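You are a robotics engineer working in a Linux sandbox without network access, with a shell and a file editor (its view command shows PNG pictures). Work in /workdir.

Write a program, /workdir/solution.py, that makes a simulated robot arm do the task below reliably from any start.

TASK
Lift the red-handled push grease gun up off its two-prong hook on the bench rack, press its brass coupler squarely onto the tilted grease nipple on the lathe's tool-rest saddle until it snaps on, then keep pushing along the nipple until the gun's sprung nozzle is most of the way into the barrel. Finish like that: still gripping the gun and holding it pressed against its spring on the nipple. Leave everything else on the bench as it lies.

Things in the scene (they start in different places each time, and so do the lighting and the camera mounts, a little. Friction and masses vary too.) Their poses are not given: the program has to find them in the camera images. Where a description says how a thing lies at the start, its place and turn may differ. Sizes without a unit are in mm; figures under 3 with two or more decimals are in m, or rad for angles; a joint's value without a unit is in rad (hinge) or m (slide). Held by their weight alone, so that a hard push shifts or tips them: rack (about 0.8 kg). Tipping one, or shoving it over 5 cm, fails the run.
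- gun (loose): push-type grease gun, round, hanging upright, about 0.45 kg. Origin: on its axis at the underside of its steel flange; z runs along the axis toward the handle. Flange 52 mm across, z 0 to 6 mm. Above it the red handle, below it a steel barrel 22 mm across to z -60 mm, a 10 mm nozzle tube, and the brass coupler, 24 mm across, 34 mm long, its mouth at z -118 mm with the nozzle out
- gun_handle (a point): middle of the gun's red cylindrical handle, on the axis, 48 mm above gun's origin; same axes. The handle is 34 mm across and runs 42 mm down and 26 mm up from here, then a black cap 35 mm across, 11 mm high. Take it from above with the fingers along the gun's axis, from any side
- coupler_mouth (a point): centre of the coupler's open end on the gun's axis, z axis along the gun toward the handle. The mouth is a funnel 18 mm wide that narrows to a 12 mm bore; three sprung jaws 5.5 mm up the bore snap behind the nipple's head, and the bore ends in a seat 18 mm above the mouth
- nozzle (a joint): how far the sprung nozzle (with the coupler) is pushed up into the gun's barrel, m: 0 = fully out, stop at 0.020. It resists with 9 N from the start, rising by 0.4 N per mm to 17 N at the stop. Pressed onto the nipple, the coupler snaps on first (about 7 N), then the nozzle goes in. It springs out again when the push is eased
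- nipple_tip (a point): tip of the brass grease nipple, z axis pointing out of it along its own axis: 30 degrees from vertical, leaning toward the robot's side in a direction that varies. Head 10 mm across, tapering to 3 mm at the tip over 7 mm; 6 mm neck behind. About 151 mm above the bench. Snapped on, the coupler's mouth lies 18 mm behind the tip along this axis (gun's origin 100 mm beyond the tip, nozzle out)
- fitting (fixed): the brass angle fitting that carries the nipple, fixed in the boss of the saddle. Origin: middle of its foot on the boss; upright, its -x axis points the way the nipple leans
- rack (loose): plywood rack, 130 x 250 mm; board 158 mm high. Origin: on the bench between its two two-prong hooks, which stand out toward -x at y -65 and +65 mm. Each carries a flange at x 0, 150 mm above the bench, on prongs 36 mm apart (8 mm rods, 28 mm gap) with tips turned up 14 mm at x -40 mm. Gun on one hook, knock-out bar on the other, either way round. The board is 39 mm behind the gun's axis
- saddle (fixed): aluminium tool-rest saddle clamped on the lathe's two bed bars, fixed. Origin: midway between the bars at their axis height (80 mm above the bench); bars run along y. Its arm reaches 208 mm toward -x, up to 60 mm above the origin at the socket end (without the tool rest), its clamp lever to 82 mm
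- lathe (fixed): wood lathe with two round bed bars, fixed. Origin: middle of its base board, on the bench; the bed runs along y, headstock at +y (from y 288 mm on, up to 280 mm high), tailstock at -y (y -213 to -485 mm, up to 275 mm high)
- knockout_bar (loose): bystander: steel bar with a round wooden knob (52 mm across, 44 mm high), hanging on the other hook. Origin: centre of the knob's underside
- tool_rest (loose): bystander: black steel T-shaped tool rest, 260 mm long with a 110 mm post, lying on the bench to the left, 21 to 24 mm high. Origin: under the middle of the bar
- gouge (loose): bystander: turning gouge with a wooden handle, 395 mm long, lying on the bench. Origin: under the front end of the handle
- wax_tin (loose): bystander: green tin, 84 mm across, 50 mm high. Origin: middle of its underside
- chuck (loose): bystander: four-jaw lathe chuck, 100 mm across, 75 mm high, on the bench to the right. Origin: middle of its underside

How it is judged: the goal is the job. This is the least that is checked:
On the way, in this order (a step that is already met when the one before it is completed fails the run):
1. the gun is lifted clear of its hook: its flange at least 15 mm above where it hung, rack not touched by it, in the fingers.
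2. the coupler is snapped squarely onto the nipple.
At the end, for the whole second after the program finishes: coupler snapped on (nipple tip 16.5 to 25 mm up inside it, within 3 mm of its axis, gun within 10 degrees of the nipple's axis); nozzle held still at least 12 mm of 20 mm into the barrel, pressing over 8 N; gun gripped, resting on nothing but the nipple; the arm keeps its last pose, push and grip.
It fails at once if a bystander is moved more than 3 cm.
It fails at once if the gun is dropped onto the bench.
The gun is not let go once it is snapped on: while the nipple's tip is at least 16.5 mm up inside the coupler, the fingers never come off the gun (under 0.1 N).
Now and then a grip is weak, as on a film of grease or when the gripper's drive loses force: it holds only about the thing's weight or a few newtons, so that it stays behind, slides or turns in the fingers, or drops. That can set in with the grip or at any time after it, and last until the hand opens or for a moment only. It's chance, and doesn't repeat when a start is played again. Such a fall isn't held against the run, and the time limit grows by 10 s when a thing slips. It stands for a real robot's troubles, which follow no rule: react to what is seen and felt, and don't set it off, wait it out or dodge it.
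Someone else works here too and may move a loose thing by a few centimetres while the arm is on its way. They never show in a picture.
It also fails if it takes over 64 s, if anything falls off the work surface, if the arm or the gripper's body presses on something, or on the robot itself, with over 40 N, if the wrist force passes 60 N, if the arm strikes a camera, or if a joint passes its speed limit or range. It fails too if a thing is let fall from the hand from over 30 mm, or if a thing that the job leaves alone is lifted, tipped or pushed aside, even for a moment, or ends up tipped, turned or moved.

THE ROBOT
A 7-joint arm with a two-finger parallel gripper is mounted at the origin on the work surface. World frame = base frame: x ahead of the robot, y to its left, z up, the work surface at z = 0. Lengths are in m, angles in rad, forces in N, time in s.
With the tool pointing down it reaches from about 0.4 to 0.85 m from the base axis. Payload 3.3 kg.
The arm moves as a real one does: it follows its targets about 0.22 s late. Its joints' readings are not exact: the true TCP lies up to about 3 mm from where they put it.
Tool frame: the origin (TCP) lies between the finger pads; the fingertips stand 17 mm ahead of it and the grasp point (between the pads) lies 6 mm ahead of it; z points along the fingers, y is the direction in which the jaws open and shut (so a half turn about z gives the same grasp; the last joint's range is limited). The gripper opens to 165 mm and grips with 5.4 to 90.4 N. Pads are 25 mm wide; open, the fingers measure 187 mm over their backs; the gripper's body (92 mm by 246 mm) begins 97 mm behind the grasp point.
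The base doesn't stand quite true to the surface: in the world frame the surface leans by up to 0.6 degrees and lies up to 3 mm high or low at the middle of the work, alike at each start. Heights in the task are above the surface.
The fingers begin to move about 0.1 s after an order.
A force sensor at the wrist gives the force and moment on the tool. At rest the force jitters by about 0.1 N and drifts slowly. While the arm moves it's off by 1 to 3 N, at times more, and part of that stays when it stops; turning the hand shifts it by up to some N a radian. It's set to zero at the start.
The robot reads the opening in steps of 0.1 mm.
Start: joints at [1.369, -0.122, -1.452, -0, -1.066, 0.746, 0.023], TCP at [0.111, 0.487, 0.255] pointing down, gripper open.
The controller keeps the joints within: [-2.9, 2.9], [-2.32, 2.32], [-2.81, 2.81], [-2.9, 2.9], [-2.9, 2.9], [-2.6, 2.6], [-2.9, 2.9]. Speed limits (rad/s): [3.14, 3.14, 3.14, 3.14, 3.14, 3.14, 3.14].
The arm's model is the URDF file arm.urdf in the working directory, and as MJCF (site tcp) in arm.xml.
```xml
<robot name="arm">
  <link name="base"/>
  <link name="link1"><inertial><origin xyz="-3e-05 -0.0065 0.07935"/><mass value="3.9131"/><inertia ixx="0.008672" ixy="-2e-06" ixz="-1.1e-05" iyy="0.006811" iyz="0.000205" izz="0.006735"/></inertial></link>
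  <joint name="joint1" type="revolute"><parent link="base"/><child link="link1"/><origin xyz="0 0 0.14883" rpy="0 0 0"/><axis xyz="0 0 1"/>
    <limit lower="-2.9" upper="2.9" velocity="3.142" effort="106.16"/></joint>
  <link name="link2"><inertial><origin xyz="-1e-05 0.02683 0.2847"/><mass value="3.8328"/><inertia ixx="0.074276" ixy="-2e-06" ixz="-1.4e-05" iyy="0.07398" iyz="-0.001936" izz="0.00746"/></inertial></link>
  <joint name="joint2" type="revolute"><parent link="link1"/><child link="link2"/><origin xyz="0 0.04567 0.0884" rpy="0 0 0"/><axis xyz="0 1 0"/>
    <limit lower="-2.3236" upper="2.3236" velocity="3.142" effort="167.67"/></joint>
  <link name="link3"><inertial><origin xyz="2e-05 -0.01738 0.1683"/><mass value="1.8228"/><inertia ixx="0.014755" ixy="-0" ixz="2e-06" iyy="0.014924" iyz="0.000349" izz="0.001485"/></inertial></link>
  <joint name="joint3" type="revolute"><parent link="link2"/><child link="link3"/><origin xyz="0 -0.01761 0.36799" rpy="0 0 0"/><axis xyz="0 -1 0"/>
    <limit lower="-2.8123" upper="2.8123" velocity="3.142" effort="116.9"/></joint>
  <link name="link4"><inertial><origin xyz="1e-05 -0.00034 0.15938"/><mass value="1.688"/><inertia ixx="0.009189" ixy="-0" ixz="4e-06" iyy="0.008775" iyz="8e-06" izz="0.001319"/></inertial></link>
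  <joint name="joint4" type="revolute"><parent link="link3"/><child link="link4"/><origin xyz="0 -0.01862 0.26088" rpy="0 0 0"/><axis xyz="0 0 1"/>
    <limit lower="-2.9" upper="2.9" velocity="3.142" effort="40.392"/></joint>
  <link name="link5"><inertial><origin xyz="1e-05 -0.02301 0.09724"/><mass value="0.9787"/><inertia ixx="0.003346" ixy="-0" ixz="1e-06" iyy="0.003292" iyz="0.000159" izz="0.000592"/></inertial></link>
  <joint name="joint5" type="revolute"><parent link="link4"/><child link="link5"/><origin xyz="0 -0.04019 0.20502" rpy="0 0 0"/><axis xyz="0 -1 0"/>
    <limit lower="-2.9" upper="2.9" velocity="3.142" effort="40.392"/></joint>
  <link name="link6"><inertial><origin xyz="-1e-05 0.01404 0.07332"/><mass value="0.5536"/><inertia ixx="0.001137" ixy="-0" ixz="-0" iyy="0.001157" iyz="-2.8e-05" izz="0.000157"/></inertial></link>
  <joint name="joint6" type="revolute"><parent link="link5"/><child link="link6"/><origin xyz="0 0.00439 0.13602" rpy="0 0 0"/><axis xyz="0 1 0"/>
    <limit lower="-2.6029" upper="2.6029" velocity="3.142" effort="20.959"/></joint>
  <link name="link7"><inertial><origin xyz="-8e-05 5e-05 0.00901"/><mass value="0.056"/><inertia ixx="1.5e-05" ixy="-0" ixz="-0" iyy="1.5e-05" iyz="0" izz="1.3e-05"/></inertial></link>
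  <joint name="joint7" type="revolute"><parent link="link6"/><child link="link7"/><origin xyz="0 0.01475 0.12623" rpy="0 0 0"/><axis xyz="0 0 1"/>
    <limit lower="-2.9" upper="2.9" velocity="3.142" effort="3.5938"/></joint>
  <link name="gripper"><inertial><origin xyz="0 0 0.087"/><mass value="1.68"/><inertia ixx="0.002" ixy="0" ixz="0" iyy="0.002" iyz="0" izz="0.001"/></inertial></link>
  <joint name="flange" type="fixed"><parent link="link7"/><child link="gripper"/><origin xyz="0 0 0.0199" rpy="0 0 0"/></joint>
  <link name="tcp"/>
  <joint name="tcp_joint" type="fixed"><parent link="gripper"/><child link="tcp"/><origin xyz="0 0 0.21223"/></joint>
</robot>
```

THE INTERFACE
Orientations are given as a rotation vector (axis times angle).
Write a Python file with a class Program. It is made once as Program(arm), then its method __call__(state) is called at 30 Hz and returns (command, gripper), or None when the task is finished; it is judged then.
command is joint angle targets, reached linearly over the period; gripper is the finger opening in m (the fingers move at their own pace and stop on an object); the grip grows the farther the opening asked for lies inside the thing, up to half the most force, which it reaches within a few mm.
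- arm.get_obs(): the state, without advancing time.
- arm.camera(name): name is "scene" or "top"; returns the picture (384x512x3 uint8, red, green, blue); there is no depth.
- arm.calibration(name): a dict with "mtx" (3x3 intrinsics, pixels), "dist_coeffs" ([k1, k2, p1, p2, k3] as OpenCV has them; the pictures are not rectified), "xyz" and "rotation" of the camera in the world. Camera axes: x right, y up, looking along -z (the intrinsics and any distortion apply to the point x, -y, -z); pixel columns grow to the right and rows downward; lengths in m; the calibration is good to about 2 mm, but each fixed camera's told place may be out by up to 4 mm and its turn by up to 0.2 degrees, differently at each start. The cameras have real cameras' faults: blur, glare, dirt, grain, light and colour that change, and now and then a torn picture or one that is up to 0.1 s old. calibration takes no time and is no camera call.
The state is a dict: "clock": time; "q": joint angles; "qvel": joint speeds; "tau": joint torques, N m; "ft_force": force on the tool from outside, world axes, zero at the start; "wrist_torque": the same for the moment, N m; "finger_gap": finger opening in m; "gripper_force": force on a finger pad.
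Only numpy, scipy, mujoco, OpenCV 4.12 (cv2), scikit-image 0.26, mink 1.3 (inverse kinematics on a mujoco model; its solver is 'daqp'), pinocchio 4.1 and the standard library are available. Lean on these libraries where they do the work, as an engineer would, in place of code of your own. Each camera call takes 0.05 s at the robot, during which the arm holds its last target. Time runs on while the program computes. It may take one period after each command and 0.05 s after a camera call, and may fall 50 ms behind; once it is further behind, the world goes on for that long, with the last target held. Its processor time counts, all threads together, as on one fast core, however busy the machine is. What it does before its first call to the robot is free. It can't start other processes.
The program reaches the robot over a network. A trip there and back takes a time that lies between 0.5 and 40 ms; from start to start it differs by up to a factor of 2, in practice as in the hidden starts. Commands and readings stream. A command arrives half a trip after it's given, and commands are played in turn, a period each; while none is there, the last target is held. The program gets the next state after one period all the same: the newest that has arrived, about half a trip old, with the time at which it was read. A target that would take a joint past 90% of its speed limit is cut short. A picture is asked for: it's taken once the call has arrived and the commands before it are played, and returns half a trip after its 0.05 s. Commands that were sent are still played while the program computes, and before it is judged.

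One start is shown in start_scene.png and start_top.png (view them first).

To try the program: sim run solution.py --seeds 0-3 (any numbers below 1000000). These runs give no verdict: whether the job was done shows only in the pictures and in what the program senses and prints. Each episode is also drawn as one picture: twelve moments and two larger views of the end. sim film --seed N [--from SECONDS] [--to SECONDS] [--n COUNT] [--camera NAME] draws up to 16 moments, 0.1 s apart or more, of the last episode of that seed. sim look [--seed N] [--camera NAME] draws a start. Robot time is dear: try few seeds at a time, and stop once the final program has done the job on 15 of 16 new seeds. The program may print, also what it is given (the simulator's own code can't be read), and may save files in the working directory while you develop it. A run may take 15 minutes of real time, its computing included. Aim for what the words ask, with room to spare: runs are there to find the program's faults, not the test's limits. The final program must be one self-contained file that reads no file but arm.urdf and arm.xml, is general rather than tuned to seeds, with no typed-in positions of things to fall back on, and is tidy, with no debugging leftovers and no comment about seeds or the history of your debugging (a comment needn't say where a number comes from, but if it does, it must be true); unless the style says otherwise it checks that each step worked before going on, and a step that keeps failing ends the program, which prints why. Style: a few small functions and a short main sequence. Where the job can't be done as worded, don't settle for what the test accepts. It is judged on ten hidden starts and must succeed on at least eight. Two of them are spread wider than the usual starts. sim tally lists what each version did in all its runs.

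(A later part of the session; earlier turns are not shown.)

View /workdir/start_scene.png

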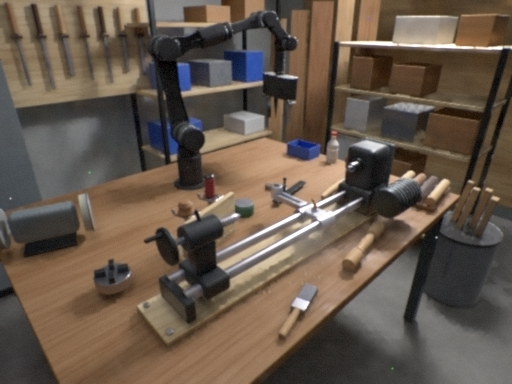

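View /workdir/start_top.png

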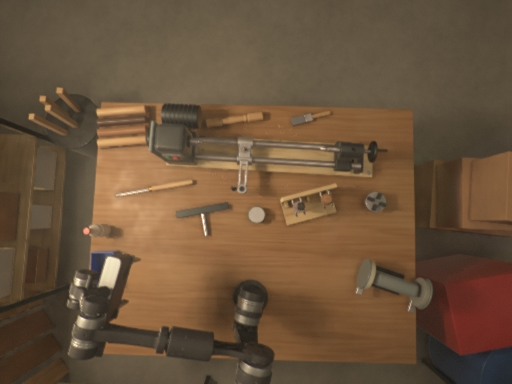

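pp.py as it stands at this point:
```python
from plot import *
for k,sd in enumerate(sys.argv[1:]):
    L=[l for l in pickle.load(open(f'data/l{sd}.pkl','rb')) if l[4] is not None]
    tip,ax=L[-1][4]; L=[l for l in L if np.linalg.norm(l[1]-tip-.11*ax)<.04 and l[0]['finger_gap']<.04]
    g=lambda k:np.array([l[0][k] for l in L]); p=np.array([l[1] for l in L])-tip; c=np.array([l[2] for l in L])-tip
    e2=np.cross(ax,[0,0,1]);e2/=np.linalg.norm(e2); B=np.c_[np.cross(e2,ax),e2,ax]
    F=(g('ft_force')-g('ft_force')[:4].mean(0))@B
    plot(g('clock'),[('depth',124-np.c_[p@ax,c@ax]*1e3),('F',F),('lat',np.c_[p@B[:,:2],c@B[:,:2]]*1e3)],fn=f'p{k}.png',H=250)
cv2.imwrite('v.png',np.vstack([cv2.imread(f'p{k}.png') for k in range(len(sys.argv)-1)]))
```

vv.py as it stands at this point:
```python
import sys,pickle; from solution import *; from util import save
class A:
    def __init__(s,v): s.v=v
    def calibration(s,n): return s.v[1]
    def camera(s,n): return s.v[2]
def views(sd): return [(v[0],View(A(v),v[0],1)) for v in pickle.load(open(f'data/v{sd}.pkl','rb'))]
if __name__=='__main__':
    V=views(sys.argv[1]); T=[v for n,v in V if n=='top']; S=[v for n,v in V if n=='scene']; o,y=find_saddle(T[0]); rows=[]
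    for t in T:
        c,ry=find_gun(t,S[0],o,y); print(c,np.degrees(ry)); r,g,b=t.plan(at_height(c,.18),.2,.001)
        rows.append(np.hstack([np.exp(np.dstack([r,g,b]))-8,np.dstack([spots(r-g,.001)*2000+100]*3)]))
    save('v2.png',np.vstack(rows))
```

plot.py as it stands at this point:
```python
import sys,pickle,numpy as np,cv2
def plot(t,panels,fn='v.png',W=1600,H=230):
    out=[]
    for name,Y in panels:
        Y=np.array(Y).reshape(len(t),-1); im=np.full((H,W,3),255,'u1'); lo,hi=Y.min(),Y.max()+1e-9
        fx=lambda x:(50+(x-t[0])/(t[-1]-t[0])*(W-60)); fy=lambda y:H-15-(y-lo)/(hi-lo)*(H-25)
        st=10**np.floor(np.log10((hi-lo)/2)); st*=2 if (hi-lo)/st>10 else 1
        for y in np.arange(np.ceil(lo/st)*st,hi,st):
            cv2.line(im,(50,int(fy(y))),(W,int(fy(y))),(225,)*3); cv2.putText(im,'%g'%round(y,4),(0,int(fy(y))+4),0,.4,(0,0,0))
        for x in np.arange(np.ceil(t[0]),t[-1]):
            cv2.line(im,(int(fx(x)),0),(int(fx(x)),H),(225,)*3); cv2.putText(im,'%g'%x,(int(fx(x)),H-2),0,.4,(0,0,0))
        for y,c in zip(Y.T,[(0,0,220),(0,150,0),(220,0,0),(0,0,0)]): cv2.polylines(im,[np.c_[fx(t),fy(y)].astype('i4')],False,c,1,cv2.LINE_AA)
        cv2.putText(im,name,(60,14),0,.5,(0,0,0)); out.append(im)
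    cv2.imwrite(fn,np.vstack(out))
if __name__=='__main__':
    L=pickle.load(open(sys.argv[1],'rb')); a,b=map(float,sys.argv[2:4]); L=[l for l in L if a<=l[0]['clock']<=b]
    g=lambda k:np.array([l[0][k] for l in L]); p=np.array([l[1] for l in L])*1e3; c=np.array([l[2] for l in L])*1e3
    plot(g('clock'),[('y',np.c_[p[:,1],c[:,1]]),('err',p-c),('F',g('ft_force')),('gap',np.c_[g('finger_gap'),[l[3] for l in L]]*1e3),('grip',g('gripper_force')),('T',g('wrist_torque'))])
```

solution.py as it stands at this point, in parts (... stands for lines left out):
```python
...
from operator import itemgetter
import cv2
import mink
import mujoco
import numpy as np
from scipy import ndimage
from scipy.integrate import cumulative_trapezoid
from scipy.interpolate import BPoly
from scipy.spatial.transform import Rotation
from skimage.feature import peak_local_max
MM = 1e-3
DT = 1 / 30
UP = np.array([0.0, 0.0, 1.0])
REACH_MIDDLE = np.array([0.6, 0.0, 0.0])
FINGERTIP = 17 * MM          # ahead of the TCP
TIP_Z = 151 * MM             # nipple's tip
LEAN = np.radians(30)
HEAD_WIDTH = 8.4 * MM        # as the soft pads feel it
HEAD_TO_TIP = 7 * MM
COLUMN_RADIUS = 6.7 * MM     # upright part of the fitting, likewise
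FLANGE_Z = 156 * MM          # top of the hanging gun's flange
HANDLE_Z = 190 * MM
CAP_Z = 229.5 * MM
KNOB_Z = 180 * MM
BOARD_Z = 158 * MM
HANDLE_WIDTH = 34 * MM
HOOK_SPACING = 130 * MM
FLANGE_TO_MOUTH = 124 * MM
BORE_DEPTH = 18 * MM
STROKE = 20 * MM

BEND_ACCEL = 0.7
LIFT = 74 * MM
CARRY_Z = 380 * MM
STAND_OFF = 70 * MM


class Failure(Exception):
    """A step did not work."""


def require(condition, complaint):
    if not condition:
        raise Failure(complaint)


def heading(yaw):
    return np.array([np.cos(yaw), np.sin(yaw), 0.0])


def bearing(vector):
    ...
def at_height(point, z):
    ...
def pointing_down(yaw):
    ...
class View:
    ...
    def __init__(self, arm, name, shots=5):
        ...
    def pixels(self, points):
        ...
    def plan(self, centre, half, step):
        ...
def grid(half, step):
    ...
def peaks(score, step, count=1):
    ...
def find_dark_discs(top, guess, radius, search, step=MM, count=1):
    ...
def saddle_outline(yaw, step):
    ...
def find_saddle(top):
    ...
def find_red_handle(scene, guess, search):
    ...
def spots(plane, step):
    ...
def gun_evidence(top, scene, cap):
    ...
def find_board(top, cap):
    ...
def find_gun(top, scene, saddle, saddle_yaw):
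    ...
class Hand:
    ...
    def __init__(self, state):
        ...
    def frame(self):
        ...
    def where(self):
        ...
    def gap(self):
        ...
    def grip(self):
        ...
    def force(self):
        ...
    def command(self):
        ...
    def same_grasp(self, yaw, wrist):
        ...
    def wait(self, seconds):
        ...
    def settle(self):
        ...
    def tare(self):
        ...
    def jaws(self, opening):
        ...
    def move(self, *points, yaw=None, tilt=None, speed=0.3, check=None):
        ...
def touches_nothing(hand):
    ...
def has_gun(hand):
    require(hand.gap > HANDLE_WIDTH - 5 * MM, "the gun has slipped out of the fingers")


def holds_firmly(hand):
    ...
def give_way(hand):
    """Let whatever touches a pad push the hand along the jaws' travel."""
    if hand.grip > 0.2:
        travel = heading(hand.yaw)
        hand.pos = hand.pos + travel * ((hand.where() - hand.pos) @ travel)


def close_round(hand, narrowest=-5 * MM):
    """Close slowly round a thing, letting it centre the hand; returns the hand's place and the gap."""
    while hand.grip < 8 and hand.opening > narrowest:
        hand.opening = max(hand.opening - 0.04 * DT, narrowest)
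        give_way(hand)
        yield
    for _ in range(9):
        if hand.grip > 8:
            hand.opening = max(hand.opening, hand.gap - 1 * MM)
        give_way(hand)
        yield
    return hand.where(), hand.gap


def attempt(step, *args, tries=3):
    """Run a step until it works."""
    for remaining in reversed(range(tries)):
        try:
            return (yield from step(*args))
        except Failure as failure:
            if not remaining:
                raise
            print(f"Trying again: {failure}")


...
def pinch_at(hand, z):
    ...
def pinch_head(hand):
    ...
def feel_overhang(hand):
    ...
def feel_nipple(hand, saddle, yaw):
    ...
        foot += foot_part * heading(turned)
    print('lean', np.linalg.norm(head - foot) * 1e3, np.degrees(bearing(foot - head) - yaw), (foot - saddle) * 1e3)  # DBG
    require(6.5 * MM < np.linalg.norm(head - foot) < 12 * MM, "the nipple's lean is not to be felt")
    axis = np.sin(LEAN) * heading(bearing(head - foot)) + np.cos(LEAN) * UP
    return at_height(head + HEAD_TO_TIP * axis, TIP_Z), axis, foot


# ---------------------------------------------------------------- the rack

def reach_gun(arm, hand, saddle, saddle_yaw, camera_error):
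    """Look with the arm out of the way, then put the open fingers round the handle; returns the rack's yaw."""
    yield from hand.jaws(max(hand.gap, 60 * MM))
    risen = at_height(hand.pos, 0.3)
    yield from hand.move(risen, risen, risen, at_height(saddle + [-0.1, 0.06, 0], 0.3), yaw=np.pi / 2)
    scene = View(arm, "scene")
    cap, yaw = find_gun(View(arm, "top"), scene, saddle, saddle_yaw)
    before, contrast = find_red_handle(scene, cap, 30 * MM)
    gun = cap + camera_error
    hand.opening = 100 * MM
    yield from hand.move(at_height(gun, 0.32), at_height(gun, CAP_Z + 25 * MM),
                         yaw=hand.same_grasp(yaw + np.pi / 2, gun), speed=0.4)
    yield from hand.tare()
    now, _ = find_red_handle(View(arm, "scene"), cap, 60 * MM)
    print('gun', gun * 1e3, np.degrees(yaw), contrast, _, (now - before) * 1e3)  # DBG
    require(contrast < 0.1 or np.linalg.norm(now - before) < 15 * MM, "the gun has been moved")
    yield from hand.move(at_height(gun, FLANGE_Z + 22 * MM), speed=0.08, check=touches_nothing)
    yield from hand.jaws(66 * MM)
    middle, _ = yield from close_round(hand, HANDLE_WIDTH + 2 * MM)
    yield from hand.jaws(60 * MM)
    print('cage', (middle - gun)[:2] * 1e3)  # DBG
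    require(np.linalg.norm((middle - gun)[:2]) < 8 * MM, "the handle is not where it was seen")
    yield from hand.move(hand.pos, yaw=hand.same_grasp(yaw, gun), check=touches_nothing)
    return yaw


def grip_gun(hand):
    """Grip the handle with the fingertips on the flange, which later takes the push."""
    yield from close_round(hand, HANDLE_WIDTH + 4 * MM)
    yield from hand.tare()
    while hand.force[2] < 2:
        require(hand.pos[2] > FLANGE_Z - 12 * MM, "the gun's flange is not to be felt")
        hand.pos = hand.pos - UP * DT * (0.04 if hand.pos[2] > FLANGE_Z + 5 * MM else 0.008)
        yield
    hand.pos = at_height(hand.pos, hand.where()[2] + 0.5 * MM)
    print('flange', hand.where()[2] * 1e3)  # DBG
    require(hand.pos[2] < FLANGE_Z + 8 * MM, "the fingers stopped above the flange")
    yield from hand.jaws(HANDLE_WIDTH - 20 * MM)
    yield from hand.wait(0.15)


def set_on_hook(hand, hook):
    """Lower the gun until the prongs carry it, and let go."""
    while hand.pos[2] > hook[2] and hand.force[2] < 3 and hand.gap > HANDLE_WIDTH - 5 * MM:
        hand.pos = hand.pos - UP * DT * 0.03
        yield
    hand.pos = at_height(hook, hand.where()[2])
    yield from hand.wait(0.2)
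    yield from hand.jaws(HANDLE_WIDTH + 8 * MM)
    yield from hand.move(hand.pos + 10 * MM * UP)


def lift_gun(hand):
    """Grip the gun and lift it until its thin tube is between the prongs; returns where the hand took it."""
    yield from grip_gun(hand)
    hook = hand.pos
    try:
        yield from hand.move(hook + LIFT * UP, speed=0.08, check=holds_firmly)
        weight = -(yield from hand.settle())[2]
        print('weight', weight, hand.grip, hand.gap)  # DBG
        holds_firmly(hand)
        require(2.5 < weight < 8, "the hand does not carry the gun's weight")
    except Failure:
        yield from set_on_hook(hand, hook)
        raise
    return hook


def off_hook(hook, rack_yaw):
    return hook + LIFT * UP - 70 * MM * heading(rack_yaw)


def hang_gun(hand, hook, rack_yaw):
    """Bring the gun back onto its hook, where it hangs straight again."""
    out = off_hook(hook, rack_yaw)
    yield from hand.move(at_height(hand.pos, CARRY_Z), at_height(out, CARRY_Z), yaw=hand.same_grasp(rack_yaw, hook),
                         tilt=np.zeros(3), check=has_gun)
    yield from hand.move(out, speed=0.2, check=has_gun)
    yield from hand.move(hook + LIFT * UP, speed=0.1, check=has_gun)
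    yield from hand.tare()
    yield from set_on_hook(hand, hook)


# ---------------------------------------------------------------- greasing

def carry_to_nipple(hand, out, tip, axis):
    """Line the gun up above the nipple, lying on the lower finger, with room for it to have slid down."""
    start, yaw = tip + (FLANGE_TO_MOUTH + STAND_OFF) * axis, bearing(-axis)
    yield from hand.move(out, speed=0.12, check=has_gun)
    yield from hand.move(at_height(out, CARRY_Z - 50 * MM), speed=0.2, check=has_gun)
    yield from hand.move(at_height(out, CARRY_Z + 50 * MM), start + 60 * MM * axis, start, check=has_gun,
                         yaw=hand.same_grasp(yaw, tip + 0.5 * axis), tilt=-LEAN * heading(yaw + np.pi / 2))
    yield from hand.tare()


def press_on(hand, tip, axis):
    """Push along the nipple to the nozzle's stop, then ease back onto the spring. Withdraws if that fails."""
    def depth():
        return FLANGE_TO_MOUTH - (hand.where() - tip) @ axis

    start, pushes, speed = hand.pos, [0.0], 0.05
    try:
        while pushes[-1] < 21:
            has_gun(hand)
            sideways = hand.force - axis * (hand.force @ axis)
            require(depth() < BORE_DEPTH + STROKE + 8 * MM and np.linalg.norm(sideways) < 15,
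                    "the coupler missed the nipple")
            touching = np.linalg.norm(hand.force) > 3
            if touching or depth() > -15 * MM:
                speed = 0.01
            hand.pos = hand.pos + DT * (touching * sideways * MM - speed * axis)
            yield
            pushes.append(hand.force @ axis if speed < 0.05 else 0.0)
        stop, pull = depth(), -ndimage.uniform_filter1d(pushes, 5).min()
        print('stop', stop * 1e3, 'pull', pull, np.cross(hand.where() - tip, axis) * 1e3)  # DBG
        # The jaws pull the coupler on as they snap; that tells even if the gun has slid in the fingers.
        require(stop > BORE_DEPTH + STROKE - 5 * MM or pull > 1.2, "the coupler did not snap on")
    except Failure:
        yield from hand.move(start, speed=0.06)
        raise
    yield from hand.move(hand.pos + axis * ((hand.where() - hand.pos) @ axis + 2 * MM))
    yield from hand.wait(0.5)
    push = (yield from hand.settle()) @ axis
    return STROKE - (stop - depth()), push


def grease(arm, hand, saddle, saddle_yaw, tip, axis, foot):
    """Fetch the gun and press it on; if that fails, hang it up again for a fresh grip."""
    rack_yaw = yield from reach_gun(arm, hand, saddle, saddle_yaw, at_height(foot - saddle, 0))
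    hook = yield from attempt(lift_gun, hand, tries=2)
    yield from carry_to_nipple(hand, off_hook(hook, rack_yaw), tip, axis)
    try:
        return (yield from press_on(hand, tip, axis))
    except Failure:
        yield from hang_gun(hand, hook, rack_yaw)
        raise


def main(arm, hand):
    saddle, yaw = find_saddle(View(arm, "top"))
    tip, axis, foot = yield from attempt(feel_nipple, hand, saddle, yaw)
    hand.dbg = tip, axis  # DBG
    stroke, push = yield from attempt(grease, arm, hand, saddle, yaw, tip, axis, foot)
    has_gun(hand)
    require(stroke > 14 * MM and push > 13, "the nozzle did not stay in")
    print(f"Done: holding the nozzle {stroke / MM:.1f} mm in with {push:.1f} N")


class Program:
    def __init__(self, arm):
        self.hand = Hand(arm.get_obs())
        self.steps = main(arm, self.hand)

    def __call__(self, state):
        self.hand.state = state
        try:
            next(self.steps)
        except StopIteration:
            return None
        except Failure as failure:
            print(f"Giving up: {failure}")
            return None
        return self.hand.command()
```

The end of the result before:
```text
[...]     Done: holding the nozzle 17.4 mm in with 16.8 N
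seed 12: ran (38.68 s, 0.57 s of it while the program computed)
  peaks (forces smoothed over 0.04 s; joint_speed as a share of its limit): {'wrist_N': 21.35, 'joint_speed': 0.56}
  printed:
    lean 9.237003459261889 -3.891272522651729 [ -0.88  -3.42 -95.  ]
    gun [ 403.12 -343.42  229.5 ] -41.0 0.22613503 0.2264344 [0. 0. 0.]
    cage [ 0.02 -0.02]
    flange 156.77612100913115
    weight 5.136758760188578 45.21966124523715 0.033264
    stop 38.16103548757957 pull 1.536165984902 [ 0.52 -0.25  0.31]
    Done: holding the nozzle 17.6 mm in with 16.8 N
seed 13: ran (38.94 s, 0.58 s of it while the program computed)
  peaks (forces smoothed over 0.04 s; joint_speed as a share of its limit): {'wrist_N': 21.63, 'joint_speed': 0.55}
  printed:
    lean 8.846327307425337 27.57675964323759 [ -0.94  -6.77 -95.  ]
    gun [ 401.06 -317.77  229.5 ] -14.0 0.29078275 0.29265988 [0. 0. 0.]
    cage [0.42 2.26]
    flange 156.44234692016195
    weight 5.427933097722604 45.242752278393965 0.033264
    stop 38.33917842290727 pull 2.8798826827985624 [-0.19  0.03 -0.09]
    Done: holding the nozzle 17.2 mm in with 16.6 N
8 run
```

```bash
cd /workdir; sed -i "s/('y',np.c_\[p\[:,1\],c\[:,1\]\])/('z',np.c_[p[:,2],c[:,2]])/" plot.py; python plot.py data/l11.pkl 22 40; mv v.png v2.png; python pp.py 6 7; python -c "
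import pickle,numpy as np
L=pickle.load(open('data/l11.pkl','rb'))
for l in L[::3]:
    s=l[0]
    if 23<s['clock']<29: print('%.2f z %.1f gap %.2f cmd %.0f grip %.1f fz %.1f'%(s['clock'],l[1][2]*1e3,s['finger_gap']*1e3,l[3]*1e3,s['gripper_force'],s['ft_force'][2]))
"
```

View /workdir/v2.png

View /workdir/v.png

```text
23.07 z 169.4 gap 37.97 cmd 38 grip 0.0 fz 0.2
23.18 z 166.0 gap 37.97 cmd 38 grip 0.0 fz 0.2
23.27 z 163.2 gap 37.97 cmd 38 grip 0.0 fz 0.1
23.38 z 161.2 gap 37.97 cmd 38 grip 0.2 fz 0.4
23.48 z 159.8 gap 37.97 cmd 38 grip 0.0 fz 0.2
23.57 z 158.7 gap 37.97 cmd 38 grip 0.0 fz 0.1
23.68 z 157.7 gap 37.97 cmd 38 grip 0.0 fz 0.3
23.77 z 156.8 gap 37.97 cmd 38 grip 0.1 fz 0.1
23.88 z 156.5 gap 37.97 cmd 14 grip 2.3 fz 4.8
23.98 z 156.6 gap 35.06 cmd 14 grip 6.1 fz 8.9
24.07 z 156.6 gap 33.26 cmd 14 grip 45.9 fz 9.1
24.18 z 156.6 gap 33.71 cmd 14 grip 18.6 fz 9.2
24.27 z 156.6 gap 33.71 cmd 14 grip 13.0 fz 9.0
24.38 z 156.6 gap 33.82 cmd 14 grip 12.7 fz 9.0
24.48 z 156.6 gap 33.82 cmd 42 grip 12.7 fz 9.0
24.57 z 156.6 gap 33.82 cmd 42 grip 12.7 fz 9.0
24.68 z 156.5 gap 40.66 cmd 42 grip 3.1 fz 6.7
24.77 z 156.5 gap 41.78 cmd 42 grip 3.5 fz 6.8
24.88 z 156.5 gap 42.00 cmd 42 grip 3.2 fz 6.4
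24.98 z 156.7 gap 42.00 cmd 42 grip 1.2 fz 2.3
25.07 z 158.7 gap 42.00 cmd 39 grip 0.0 fz -0.4
25.18 z 161.8 gap 41.33 cmd 38 grip 0.0 fz -0.3
25.27 z 163.7 gap 38.53 cmd 38 grip 0.0 fz 0.2
25.38 z 164.6 gap 38.08 cmd 38 grip 0.2 fz -0.6
25.48 z 165.2 gap 37.97 cmd 38 grip 0.3 fz -0.8
25.57 z 165.7 gap 37.97 cmd 38 grip 0.3 fz -0.4
25.68 z 166.1 gap 37.97 cmd 38 grip 0.3 fz -0.5
25.77 z 166.4 gap 37.97 cmd 38 grip 0.3 fz -0.3
25.88 z 166.5 gap 37.97 cmd 38 grip 0.3 fz -0.4
25.98 z 166.6 gap 37.97 cmd 38 grip 0.3 fz -0.4
26.07 z 166.5 gap 37.97 cmd 38 grip 0.0 fz 0.6
26.18 z 164.7 gap 37.97 cmd 38 grip 0.2 fz 0.7
26.27 z 162.5 gap 37.97 cmd 38 grip 0.1 fz 0.2
26.38 z 160.9 gap 37.97 cmd 38 grip 0.1 fz 0.3
26.48 z 159.6 gap 37.97 cmd 38 grip 0.2 fz 0.7
26.57 z 158.6 gap 37.97 cmd 38 grip 0.2 fz 0.6
26.68 z 157.5 gap 37.97 cmd 38 grip 0.2 fz 0.7
26.77 z 156.7 gap 37.97 cmd 14 grip 2.4 fz 4.6
26.88 z 156.7 gap 34.94 cmd 14 grip 2.3 fz 3.7
26.98 z 156.7 gap 33.26 cmd 14 grip 45.3 fz 4.8
27.07 z 156.7 gap 33.26 cmd 14 grip 45.3 fz 5.7
27.18 z 156.7 gap 33.26 cmd 14 grip 43.5 fz 5.3
27.27 z 156.7 gap 33.26 cmd 14 grip 43.4 fz 5.2
27.38 z 156.8 gap 33.26 cmd 14 grip 43.2 fz -0.5
27.48 z 157.6 gap 33.26 cmd 14 grip 43.3 fz -5.0
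27.57 z 162.2 gap 33.26 cmd 14 grip 43.4 fz -5.1
27.68 z 168.7 gap 33.38 cmd 14 grip 45.2 fz -6.1
27.77 z 177.2 gap 33.38 cmd 14 grip 45.2 fz -5.1
27.88 z 187.2 gap 33.38 cmd 14 grip 45.2 fz -5.0
27.98 z 197.5 gap 33.38 cmd 14 grip 45.2 fz -5.4
28.07 z 207.3 gap 33.38 cmd 14 grip 45.2 fz -4.6
28.18 z 215.8 gap 33.38 cmd 14 grip 45.2 fz -4.9
28.27 z 222.5 gap 33.38 cmd 14 grip 45.2 fz -4.6
28.38 z 227.3 gap 33.38 cmd 14 grip 45.2 fz -5.1
28.48 z 229.7 gap 33.38 cmd 14 grip 45.2 fz -5.0
28.57 z 230.8 gap 33.38 cmd 14 grip 45.2 fz -5.2
28.68 z 231.2 gap 33.38 cmd 14 grip 45.2 fz -5.3
28.77 z 231.4 gap 33.38 cmd 14 grip 45.2 fz -5.3
28.88 z 231.4 gap 33.38 cmd 14 grip 45.2 fz -5.3
28.98 z 232.2 gap 33.38 cmd 14 grip 45.2 fz -5.0
```

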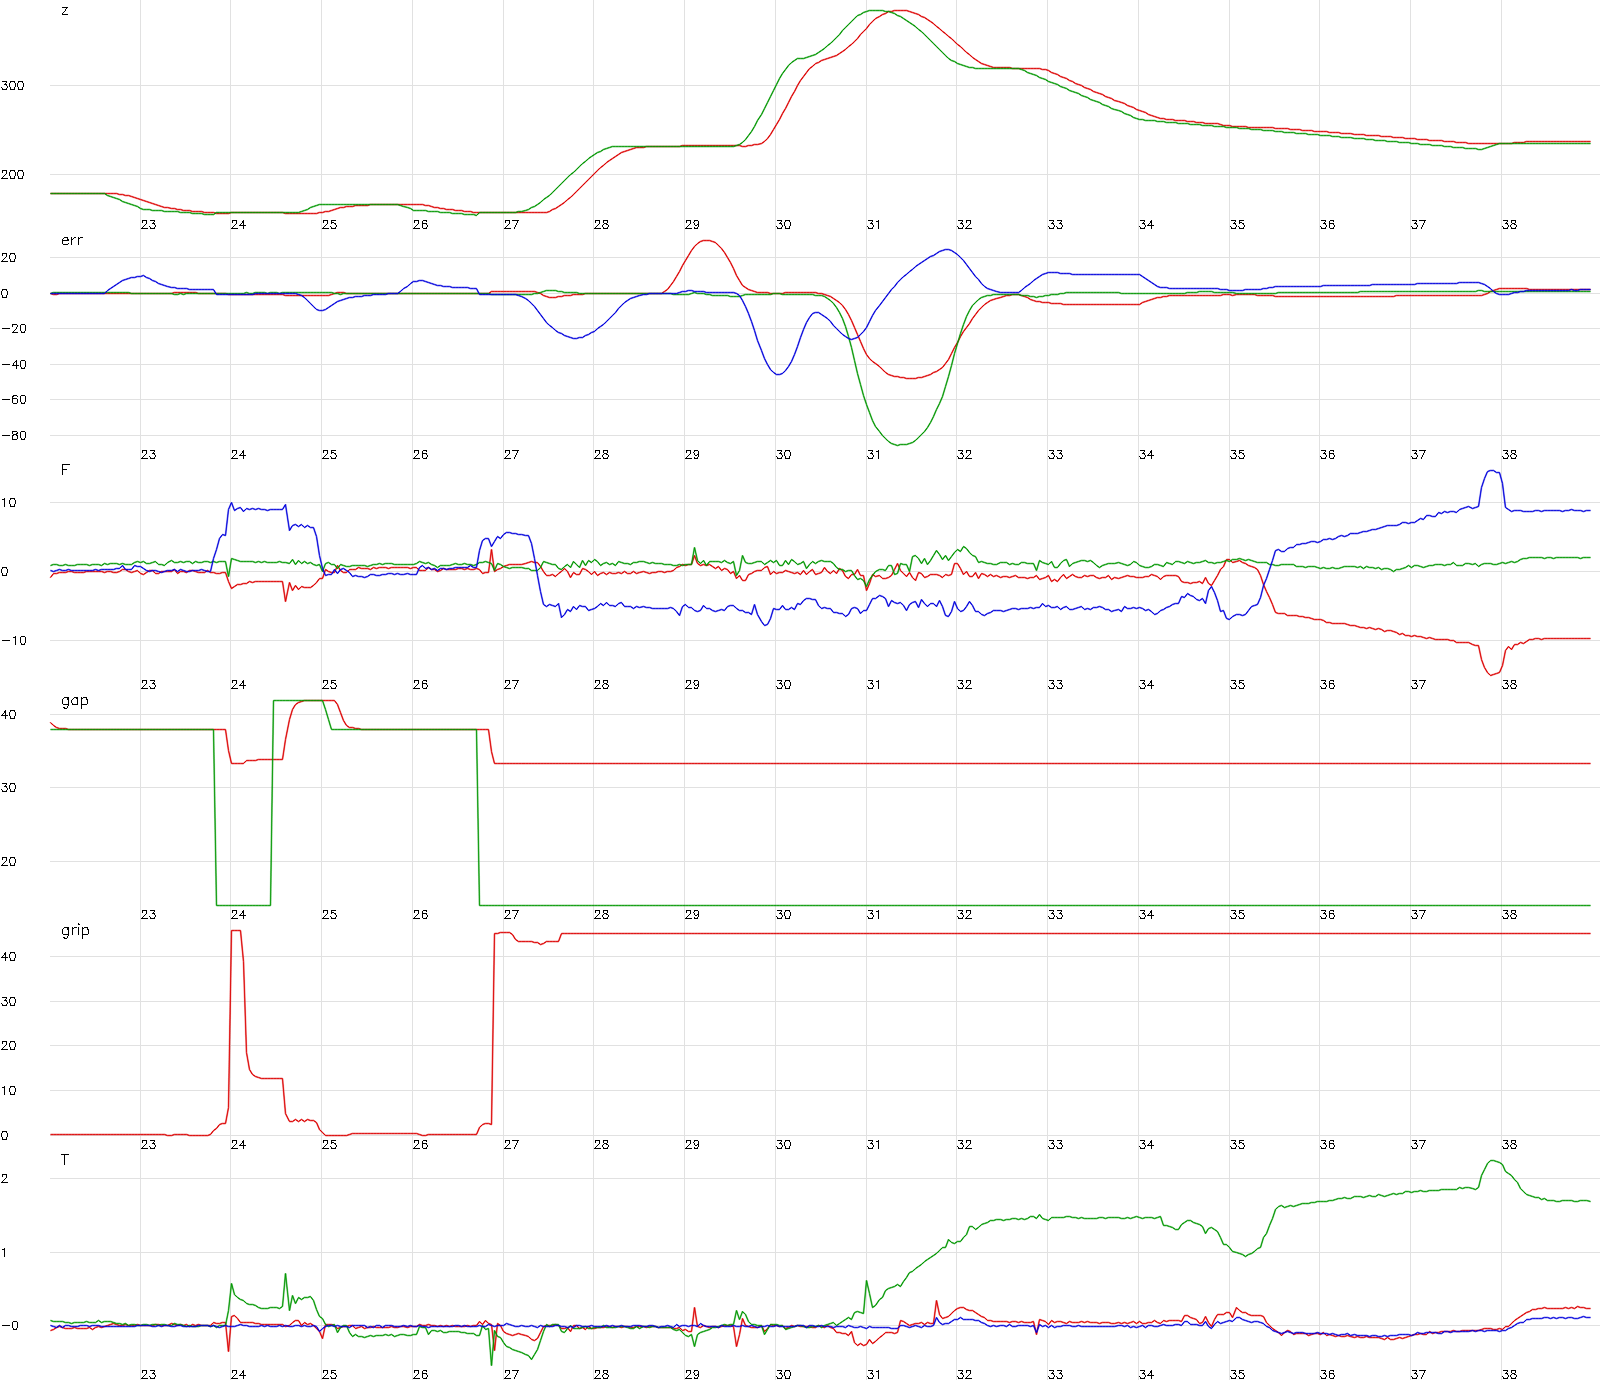

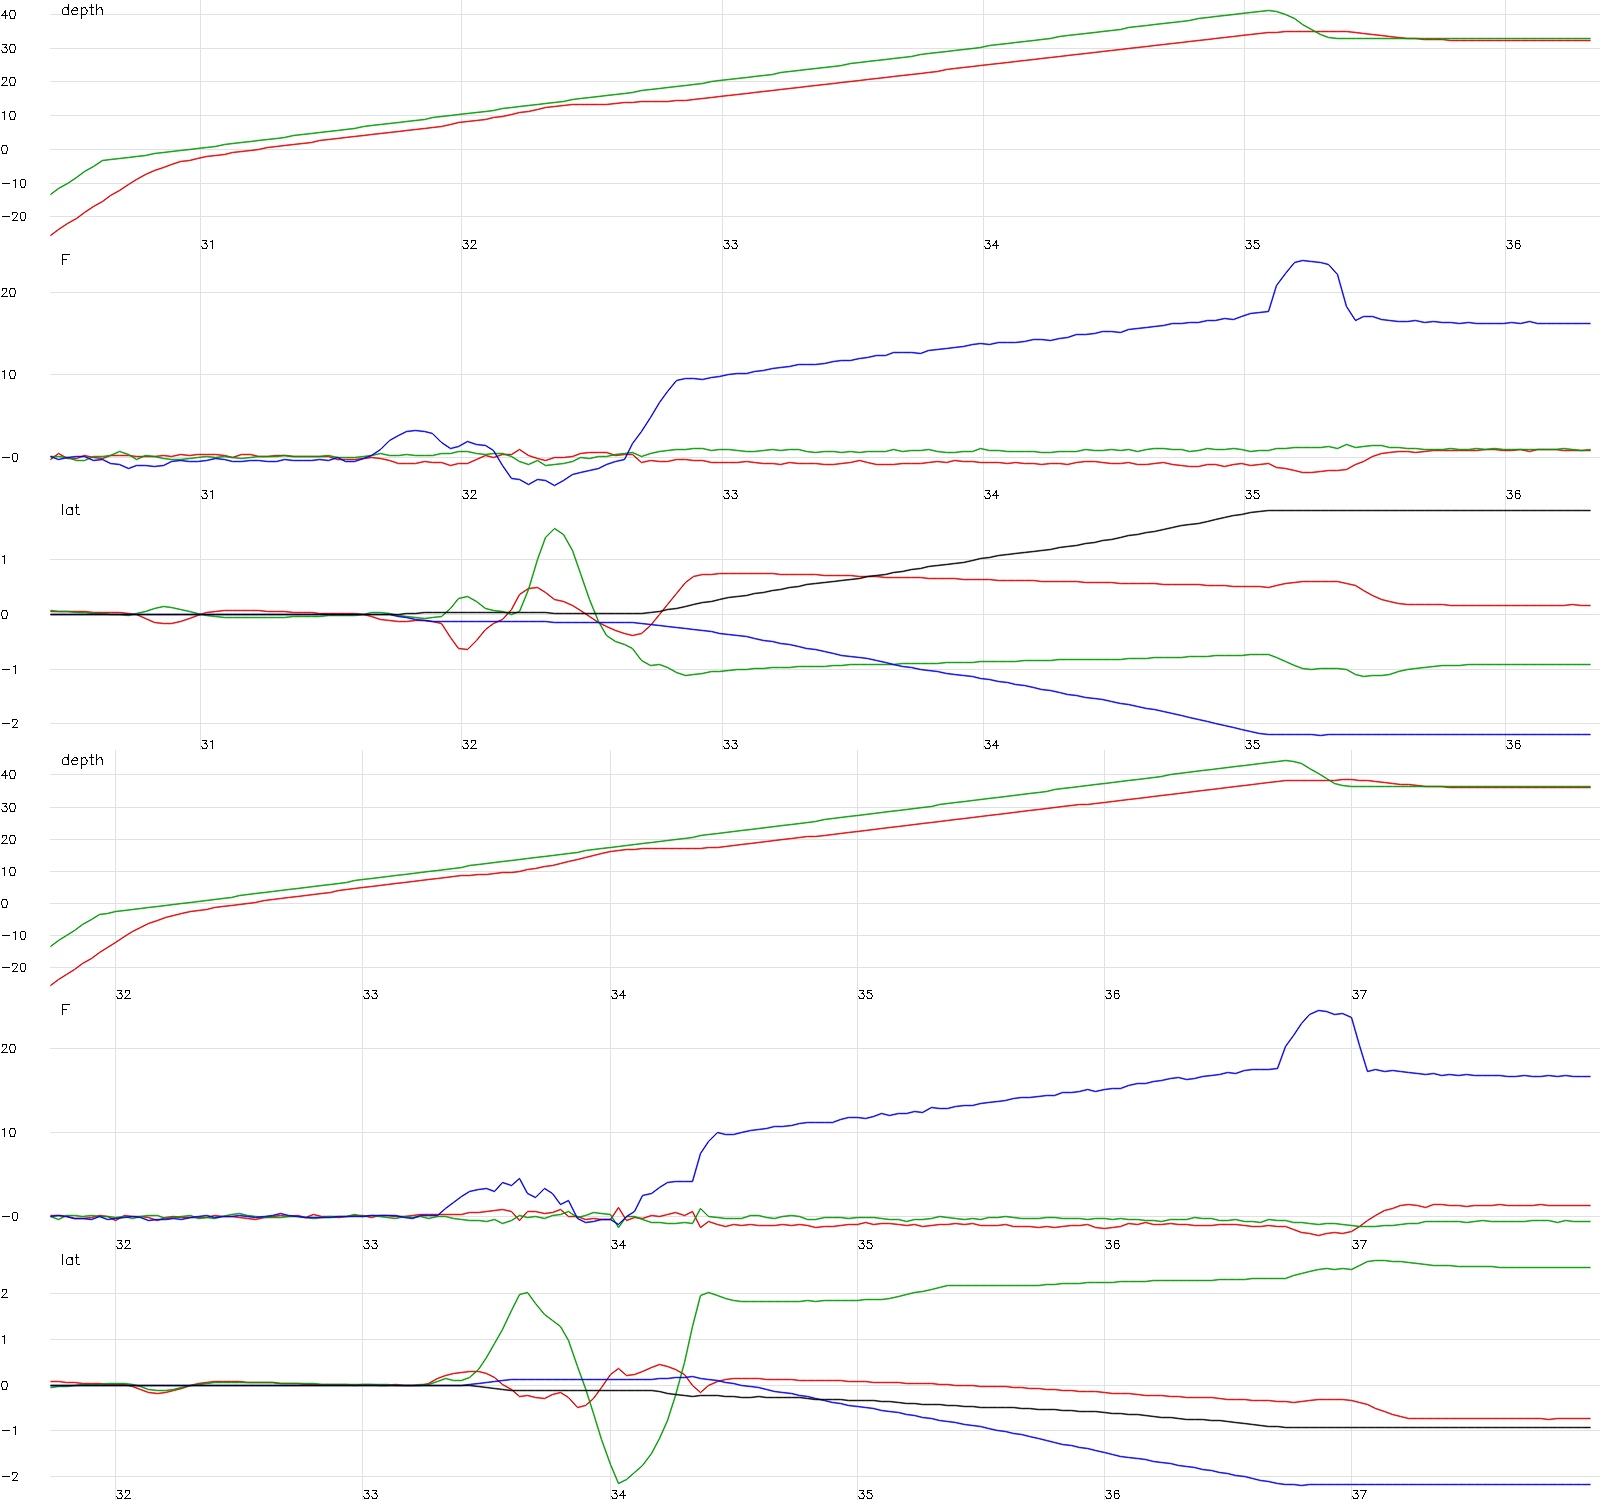

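```bash
cd /workdir; python - <<'E'
s=open('solution.py').read()
s=s.replace('''class Failure(Exception):
    """A step did not work."""
''','''class Failure(Exception):
    """A step did not work, and may be tried again."""


class GunLost(Exception):
    """The gun fell away from its hook, which ends the job."""
''')
s=s.replace('''    require(hand.gap > HANDLE_WIDTH - 5 * MM, "the gun has slipped out of the fingers")''','''    if hand.gap < HANDLE_WIDTH / 2:
        raise GunLost("the gun slipped out of the fingers away from its hook")''')
a=s.index('# ---------------------------------------------------------------- the rack')
s=s[:a]+'''# ---------------------------------------------------------------- the rack

def hover_over_gun(arm, hand, saddle, saddle_yaw, camera_error, sightings):
    """Look with the arm out of the way, go above the gun and see that it is still there; returns the rack's yaw."""
    yield from hand.jaws(max(hand.gap, 60 * MM))
    risen = at_height(hand.pos, 0.3)
    yield from hand.move(risen, risen, risen, at_height(saddle + [-0.1, 0.06, 0], 0.3), yaw=np.pi / 2)
    scene = View(arm, "scene")
    cap, yaw = find_gun(View(arm, "top"), scene, saddle, saddle_yaw)
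    before, _ = find_red_handle(scene, cap, 60 * MM)
    confirmed = any(np.linalg.norm(cap - earlier) < 4 * MM for earlier in sightings)
    sightings.append(cap)
    gun = cap + camera_error
    hand.opening = 100 * MM
    yield from hand.move(at_height(gun, 0.32), at_height(gun, CAP_Z + 25 * MM),
                         yaw=hand.same_grasp(yaw + np.pi / 2, gun), speed=0.4)
    yield from hand.tare()
    now, contrast = find_red_handle(View(arm, "scene"), cap, 60 * MM)
    print('gun', gun * 1e3, np.degrees(yaw), _, contrast, (now - before) * 1e3)  # DBG
    require(confirmed or contrast < 0.08 or np.linalg.norm(now - before) < 15 * MM, "the gun has been moved")
    return yaw


def seat_on_flange(hand):
    """Slide the fingers loosely down the handle until their tips meet the flange, which later takes the push."""
    yield from close_round(hand, HANDLE_WIDTH + 4 * MM)
    yield from hand.tare()
    while hand.force[2] < 2:
        require(hand.pos[2] > FLANGE_Z - 12 * MM, "the gun's flange is not to be felt")
        hand.pos = hand.pos - UP * DT * (0.04 if hand.pos[2] > FLANGE_Z + 5 * MM else 0.008)
        yield
    hand.pos = at_height(hand.pos, hand.where()[2] + 0.5 * MM)
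    print('flange', hand.where()[2] * 1e3)  # DBG
    require(hand.pos[2] < FLANGE_Z + 8 * MM, "the fingers stopped above the flange")


def reach_gun(arm, hand, *clues):
    """Put the fingers round the handle, centred across and along the prongs; returns the rack's yaw."""
    yaw = yield from hover_over_gun(arm, hand, *clues)
    handle = at_height(hand.pos, FLANGE_Z + 22 * MM)
    yield from hand.move(handle, speed=0.08, check=touches_nothing)
    middle, _ = yield from close_round(hand, HANDLE_WIDTH + 2 * MM, speed=0.06)
    yield from hand.jaws(60 * MM)
    print('cage', (middle - handle) * 1e3)  # DBG
    require(np.linalg.norm(middle - handle) < 8 * MM, "the handle is not where it was seen")
    yield from hand.move(hand.pos, yaw=hand.same_grasp(yaw, handle), check=touches_nothing)
    yield from seat_on_flange(hand)
    return yaw


def set_on_hook(hand, hook):
    """Slide the gun between the prongs, lower it until they carry it, and get ready for a fresh grip."""
    yield from hand.move(at_height(hook, hand.pos[2]), speed=0.12)
    while hand.pos[2] > hook[2]:
        if hand.force[2] > 3:
            hand.pos = at_height(hook, hand.where()[2])
            break
        hand.pos = hand.pos - UP * DT * 0.03
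        yield
    yield from hand.wait(0.2)
    yield from hand.jaws(HANDLE_WIDTH + 12 * MM)
    yield from hand.move(hand.pos + 10 * MM * UP)
    yield from seat_on_flange(hand)


def lift_gun(hand, hook, out):
    """Grip the gun, lift it until its thin tube is between the prongs, and draw it out of them."""
    yield from hand.jaws(HANDLE_WIDTH - 20 * MM)
    yield from hand.wait(0.1)
    try:
        yield from hand.move(at_height(hook, out[2]), speed=0.08, check=holds_firmly)
        weight = -(yield from hand.settle())[2]
        print('weight', weight, hand.grip, hand.gap)  # DBG
        require(2.5 < weight < 8, "the hand does not carry the gun's weight")
        yield from hand.move(out, speed=0.12, check=holds_firmly)
    except Failure:
        yield from set_on_hook(hand, hook)
        raise


def hang_gun(hand, hook, out, yaw):
    """Bring the gun back onto its hook, where it hangs straight again."""
    yield from hand.move(at_height(hand.pos, CARRY_Z), at_height(out, CARRY_Z), yaw=yaw, tilt=np.zeros(3), check=has_gun)
    yield from hand.move(out, speed=0.2, check=has_gun)
    yield from hand.tare()
    yield from set_on_hook(hand, hook)


# ---------------------------------------------------------------- greasing

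def carry_to_nipple(hand, start, axis):
    """Line the gun up above the nipple, lying on the lower finger."""
    yaw = bearing(-axis)
    yield from hand.move(at_height(hand.pos, CARRY_Z - 50 * MM), speed=0.2, check=has_gun)
    yield from hand.move(at_height(hand.pos, CARRY_Z + 50 * MM), start + 60 * MM * axis, start, check=has_gun,
                         yaw=hand.same_grasp(yaw, start + 0.3 * axis), tilt=-LEAN * heading(yaw + np.pi / 2))
    yield from hand.tare()


def advance(hand, tip, axis):
    """How far the hand is past the place at which the coupler's mouth reaches the nipple's tip."""
    return FLANGE_TO_MOUTH - (hand.where() - tip) @ axis


def push_to_stop(hand, tip, axis):
    """Push along the nipple, yielding sideways, up to the nozzle's stop; returns the advances and pushes."""
    trace, speed = [], 0.04
    while True:
        has_gun(hand)
        depth, push = advance(hand, tip, axis), hand.force @ axis
        sideways = hand.force - push * axis
        require(depth < BORE_DEPTH + STROKE + 8 * MM and np.linalg.norm(sideways) < 15, "the coupler missed the nipple")
        trace.append((depth, push))
        if push > STOP_FORCE:
            return np.transpose(trace)
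        touching = np.linalg.norm(hand.force) > 3
        if touching or depth > -15 * MM:
            speed = 0.01
        hand.pos = hand.pos + DT * (touching * sideways * MM - speed * axis)
        yield


def snap_on(hand, tip, axis):
    """Push the coupler home and check that the jaws gave way, and at the right distance from the stop."""
    depths, pushes = yield from push_to_stop(hand, tip, axis)
    pushes = ndimage.uniform_filter1d(pushes, 3)
    relief = np.maximum.accumulate(pushes) - pushes
    after_snap = depths[-1] - depths[relief.argmax()]
    at_full_depth = depths[-1] > BORE_DEPTH + STROKE - 5 * MM  # not so if the gun has slid down in the fingers
    aside = np.linalg.norm(np.cross(hand.where() - tip, axis))
    print('stop %.1f relief %.1f after %.1f aside %.1f' % (depths[-1] * 1e3, relief.max(), after_snap * 1e3, aside * 1e3))  # DBG
    require(relief.max() > 2 and (at_full_depth or STROKE < after_snap < STROKE + 10 * MM), "the coupler did not snap on")
    require(aside < 10 * MM, "the gun is not square on the nipple")


def rest_on_spring(hand, tip, axis):
    """Ease off the nozzle's stop onto its spring; returns the stroke and the push that are held."""
    depths, _ = yield from push_to_stop(hand, tip, axis)
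    yield from hand.move(hand.pos + axis * ((hand.where() - hand.pos) @ axis + 2 * MM))
    yield from hand.wait(0.5)
    push = (yield from hand.settle()) @ axis
    stroke = STROKE - (depths[-1] - advance(hand, tip, axis))
    has_gun(hand)
    require(stroke > 15 * MM and push > 15, "the nozzle did not stay in")
    return stroke, push


def couple_gun(hand, rack_yaw, tip, axis):
    """Take the gun from its hook to the nipple and snap it on; if that fails, hang it up again."""
    hook, grasp_yaw = hand.pos, hand.yaw
    out = hook + LIFT * UP - 70 * MM * heading(rack_yaw)
    start = tip + (FLANGE_TO_MOUTH + STAND_OFF) * axis
    yield from lift_gun(hand, hook, out)
    yield from carry_to_nipple(hand, start, axis)
    try:
        yield from snap_on(hand, tip, axis)
    except Failure:
        yield from hand.move(start, speed=0.08, check=has_gun)
        yield from hang_gun(hand, hook, out, grasp_yaw)
        raise


def main(arm, hand):
    saddle, saddle_yaw = find_saddle(View(arm, "top"))
    tip, axis, foot = yield from attempt(feel_nipple, hand, saddle, saddle_yaw)
    hand.dbg = tip, axis  # DBG
    camera_error, sightings = at_height(foot - saddle, 0), []
    rack_yaw = yield from attempt(reach_gun, arm, hand, saddle, saddle_yaw, camera_error, sightings)
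    yield from attempt(couple_gun, hand, rack_yaw, tip, axis, tries=4)
    stroke, push = yield from attempt(rest_on_spring, hand, tip, axis)
    print(f"Done: holding the nozzle {stroke / MM:.1f} mm in with {push:.1f} N")


'''+s[s.index('class Program'):]
s=s.replace('''        except Failure as failure:
            print(f"Giving''','''        except (Failure, GunLost) as failure:
            print(f"Giving''')
s=s.replace("narrowest=-5 * MM):","narrowest=-5 * MM, speed=0.04):").replace("hand.opening - 0.04 * DT","hand.opening - speed * DT")
open('solution.py','w').write(s)
E
python -c "
from vv import *
for sd in range(2,14):
    V=views(sd); T=[v for n,v in V if n=='top']; S=[v for n,v in V if n=='scene']; o,y=find_saddle(T[0])
    print(sd,(find_gun(T[0],S[0],o,y)[0]-find_gun(T[1],S[0],o,y)[0]).round(3))
"
cat > inject.py <<'E'

_n={}
def _once(k): _n[k]=_n.get(k,0)+1; return _n[k]==1
_cg,_fg,_hf,_sf=couple_gun,find_gun,holds_firmly,seat_on_flange
def couple_gun(hand,ry,tip,axis):
    return _cg(hand,ry,tip+(np.array([0,.011,0]) if MODE=='miss' and _once('m') else 0),axis)
def find_gun(*a):
    c,y=_fg(*a); return (c+.02*heading(y+2.3) if MODE=='move' and _once('g') else c),y
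def holds_firmly(h):
    _n['h']=_n.get('h',0)+1
    require(not(MODE=='move' and _n['h']==50),'injected'); _hf(h)
def seat_on_flange(h):
    yield from _sf(h)
    if MODE=='slid' and _once('s'): yield from h.move(h.pos+.028*UP); yield from h.wait(.4)
E
for p in "miss 14" "move 15" "slid 16"; do set -- $p; (cat solution.py logtail.py; echo "MODE='$1'"; cat inject.py) > dev.py; sim run dev.py --seeds $2 | tee last.txt | grep -v pinch; awk '/^seed [0-9]+:/{s=$2+0} /^ +log /{system("mv data/L"$2".pkl data/l"s".pkl; mv data/V"$2".pkl data/v"s".pkl")}' last.txt; done; sim tally
```

```text
2 [-0.001 -0.001  0.   ]
3 [0. 0. 0.]
4 [0. 0. 0.]
5 [0. 0. 0.]
6 [-0.001  0.001  0.   ]
7 [0.001 0.    0.   ]
8 [0. 0. 0.]
9 [0. 0. 0.]
10 [0. 0. 0.]
11 [0.    0.001 0.   ]
12 [0. 0. 0.]
13 [0. 0. 0.]
seed 14: stopped at 30.36 s: the program stopped with an error, or used up its computing time (30.36 s, 0.62 s of it while the program computed)
  peaks (forces smoothed over 0.04 s; joint_speed as a share of its limit): {'wrist_N': 8.64, 'joint_speed': 0.56}
  printed:
    Traceback (most recent call last):
      File "/workdir/dev.py", line 607, in __call__
        r=super().__call__(st); h=s.hand
      File "/workdir/dev.py", line 590, in __call__
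        next(self.steps)
        ~~~~^^^^^^^^^^^^
      File "/workdir/dev.py", line 577, in main
        yield from attempt(couple_gun, hand, rack_yaw, tip, axis, tries=4)
      File "/workdir/dev.py", line 352, in attempt
        return (yield from step(*args))
                ^^^^^^^^^^^^^^^^^^^^^^
      File "/workdir/dev.py", line 564, in couple_gun
        yield from snap_on(hand, tip, axis)
      File "/workdir/dev.py", line 533, in snap_on
        depths, pushes = yield from push_to_stop(hand, tip, axis)
                         ^^^^^^^^^^^^^^^^^^^^^^^^^^^^^^^^^^^^^^^^
      File "/workdir/dev.py", line 522, in push_to_stop
        if push > STOP_FORCE:
                  ^^^^^^^^^^
    NameError: name 'STOP_FORCE' is not defined
    lean 8.743304552897328 -39.368899642468364 [  5.42  -4.7  -95.  ]
    gun [ 528.42 -385.7   229.5 ] 18.0 0.35907322 0.37021923 [-8.  4.  0.]
    cage [-0.4   0.53 -0.22]
    flange 157.56579609556132
    weight 5.80496264561253 45.23432327982897 0.033264
seed 14 drawn, picture: /workdir/pics/film_26_14.png
1 run
seed 15: stopped at 37.43 s: the program stopped with an error, or used up its computing time (37.43 s, 0.65 s of it while the program computed)
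  peaks (forces smoothed over 0.04 s; joint_speed as a share of its limit): {'wrist_N': 10.08, 'joint_speed': 0.56}
  printed:
    Traceback (most recent call last):
      File "/workdir/dev.py", line 607, in __call__
        r=super().__call__(st); h=s.hand
      File "/workdir/dev.py", line 590, in __call__
        next(self.steps)
        ~~~~^^^^^^^^^^^^
      File "/workdir/dev.py", line 577, in main
        yield from attempt(couple_gun, hand, rack_yaw, tip, axis, tries=4)
      File "/workdir/dev.py", line 352, in attempt
        return (yield from step(*args))
                ^^^^^^^^^^^^^^^^^^^^^^
      File "/workdir/dev.py", line 564, in couple_gun
        yield from snap_on(hand, tip, axis)
      File "/workdir/dev.py", line 533, in snap_on
        depths, pushes = yield from push_to_stop(hand, tip, axis)
                         ^^^^^^^^^^^^^^^^^^^^^^^^^^^^^^^^^^^^^^^^
      File "/workdir/dev.py", line 522, in push_to_stop
        if push > STOP_FORCE:
                  ^^^^^^^^^^
    NameError: name 'STOP_FORCE' is not defined
    lean 8.792997139161644 30.39976500071458 [  2.91  -6.33 -95.  ]
    gun [ 354.5  -217.91  229.5 ] -7.0 0.2897916 0.2945173 [0. 2. 0.]
    cage [-1.22 -6.94  0.2 ]
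    flange 162.89516672817993
    weight 4.564394662514521 45.20114536255278 0.033376
    flange 156.42937334298313
    Trying again: injected
    weight 5.206008486834252 45.1754404976964 0.033264
seed 15 drawn, picture: /workdir/pics/film_27_15.png
1 run
seed 16: stopped at 30.17 s: the program stopped with an error, or used up its computing time (30.17 s, 0.6 s of it while the program computed)
  peaks (forces smoothed over 0.04 s; joint_speed as a share of its limit): {'wrist_N': 7.5, 'joint_speed': 0.57}
  printed:
    Traceback (most recent call last):
      File "/workdir/dev.py", line 607, in __call__
        r=super().__call__(st); h=s.hand
      File "/workdir/dev.py", line 590, in __call__
        next(self.steps)
        ~~~~^^^^^^^^^^^^
      File "/workdir/dev.py", line 577, in main
        yield from attempt(couple_gun, hand, rack_yaw, tip, axis, tries=4)
      File "/workdir/dev.py", line 352, in attempt
        return (yield from step(*args))
                ^^^^^^^^^^^^^^^^^^^^^^
      File "/workdir/dev.py", line 564, in couple_gun
        yield from snap_on(hand, tip, axis)
      File "/workdir/dev.py", line 533, in snap_on
        depths, pushes = yield from push_to_stop(hand, tip, axis)
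                         ^^^^^^^^^^^^^^^^^^^^^^^^^^^^^^^^^^^^^^^^
      File "/workdir/dev.py", line 522, in push_to_stop
        if push > STOP_FORCE:
                  ^^^^^^^^^^
    NameError: name 'STOP_FORCE' is not defined
    lean 9.08036657019391 15.756212058928911 [  2.27   2.25 -95.  ]
    gun [ 396.27 -368.75  229.5 ] 13.0 0.18564382 0.18363732 [2. 0. 0.]
    cage [ 0.03  0.03 -0.06]
    flange 156.748452969602
    weight 5.595553683652767 45.09954767032923 0.033376
seed 16 drawn, picture: /workdir/pics/film_28_16.png
1 run
version 1, grab.py: 6 runs, on seeds 0-5; peak wrist force 0 N, highest fall 0 mm, largest shift of a thing to be left alone 0 mm
version 2, exp.py: 1 runs, on seeds 0; peak wrist force 7 N, highest fall 0 mm, largest shift of a thing to be left alone 0 mm
version 3, dev.py: 2 runs, on seeds 0-1; peak wrist force 17 N, highest fall 0 mm, largest shift of a thing to be left alone 0 mm
version 4, dev.py: 2 runs, on seeds 0-1; peak wrist force 9 N, highest fall 0 mm, largest shift of a thing to be left alone 0 mm
version 5, dev.py: 2 runs, on seeds 0-1; peak wrist force 22 N, highest fall 0 mm, largest shift of a thing to be left alone 0 mm
version 6, dev.py: 4 runs, on seeds 2-5; peak wrist force 23 N, highest fall 0 mm, largest shift of a thing to be left alone 28 mm
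version 7, dev.py: 8 runs, on seeds 6-13; peak wrist force 22 N, highest fall 0 mm, largest shift of a thing to be left alone 1 mm
version 8, dev.py: 1 runs, on seeds 14; peak wrist force 9 N, highest fall 0 mm, largest shift of a thing to be left alone 0 mm
version 9, dev.py: 1 runs, on seeds 15; peak wrist force 10 N, highest fall 0 mm, largest shift of a thing to be left alone 3 mm
version 10, dev.py: 1 runs, on seeds 16; peak wrist force 8 N, highest fall 0 mm, largest shift of a thing to be left alone 0 mm
The program as it stands hasn't run.
```

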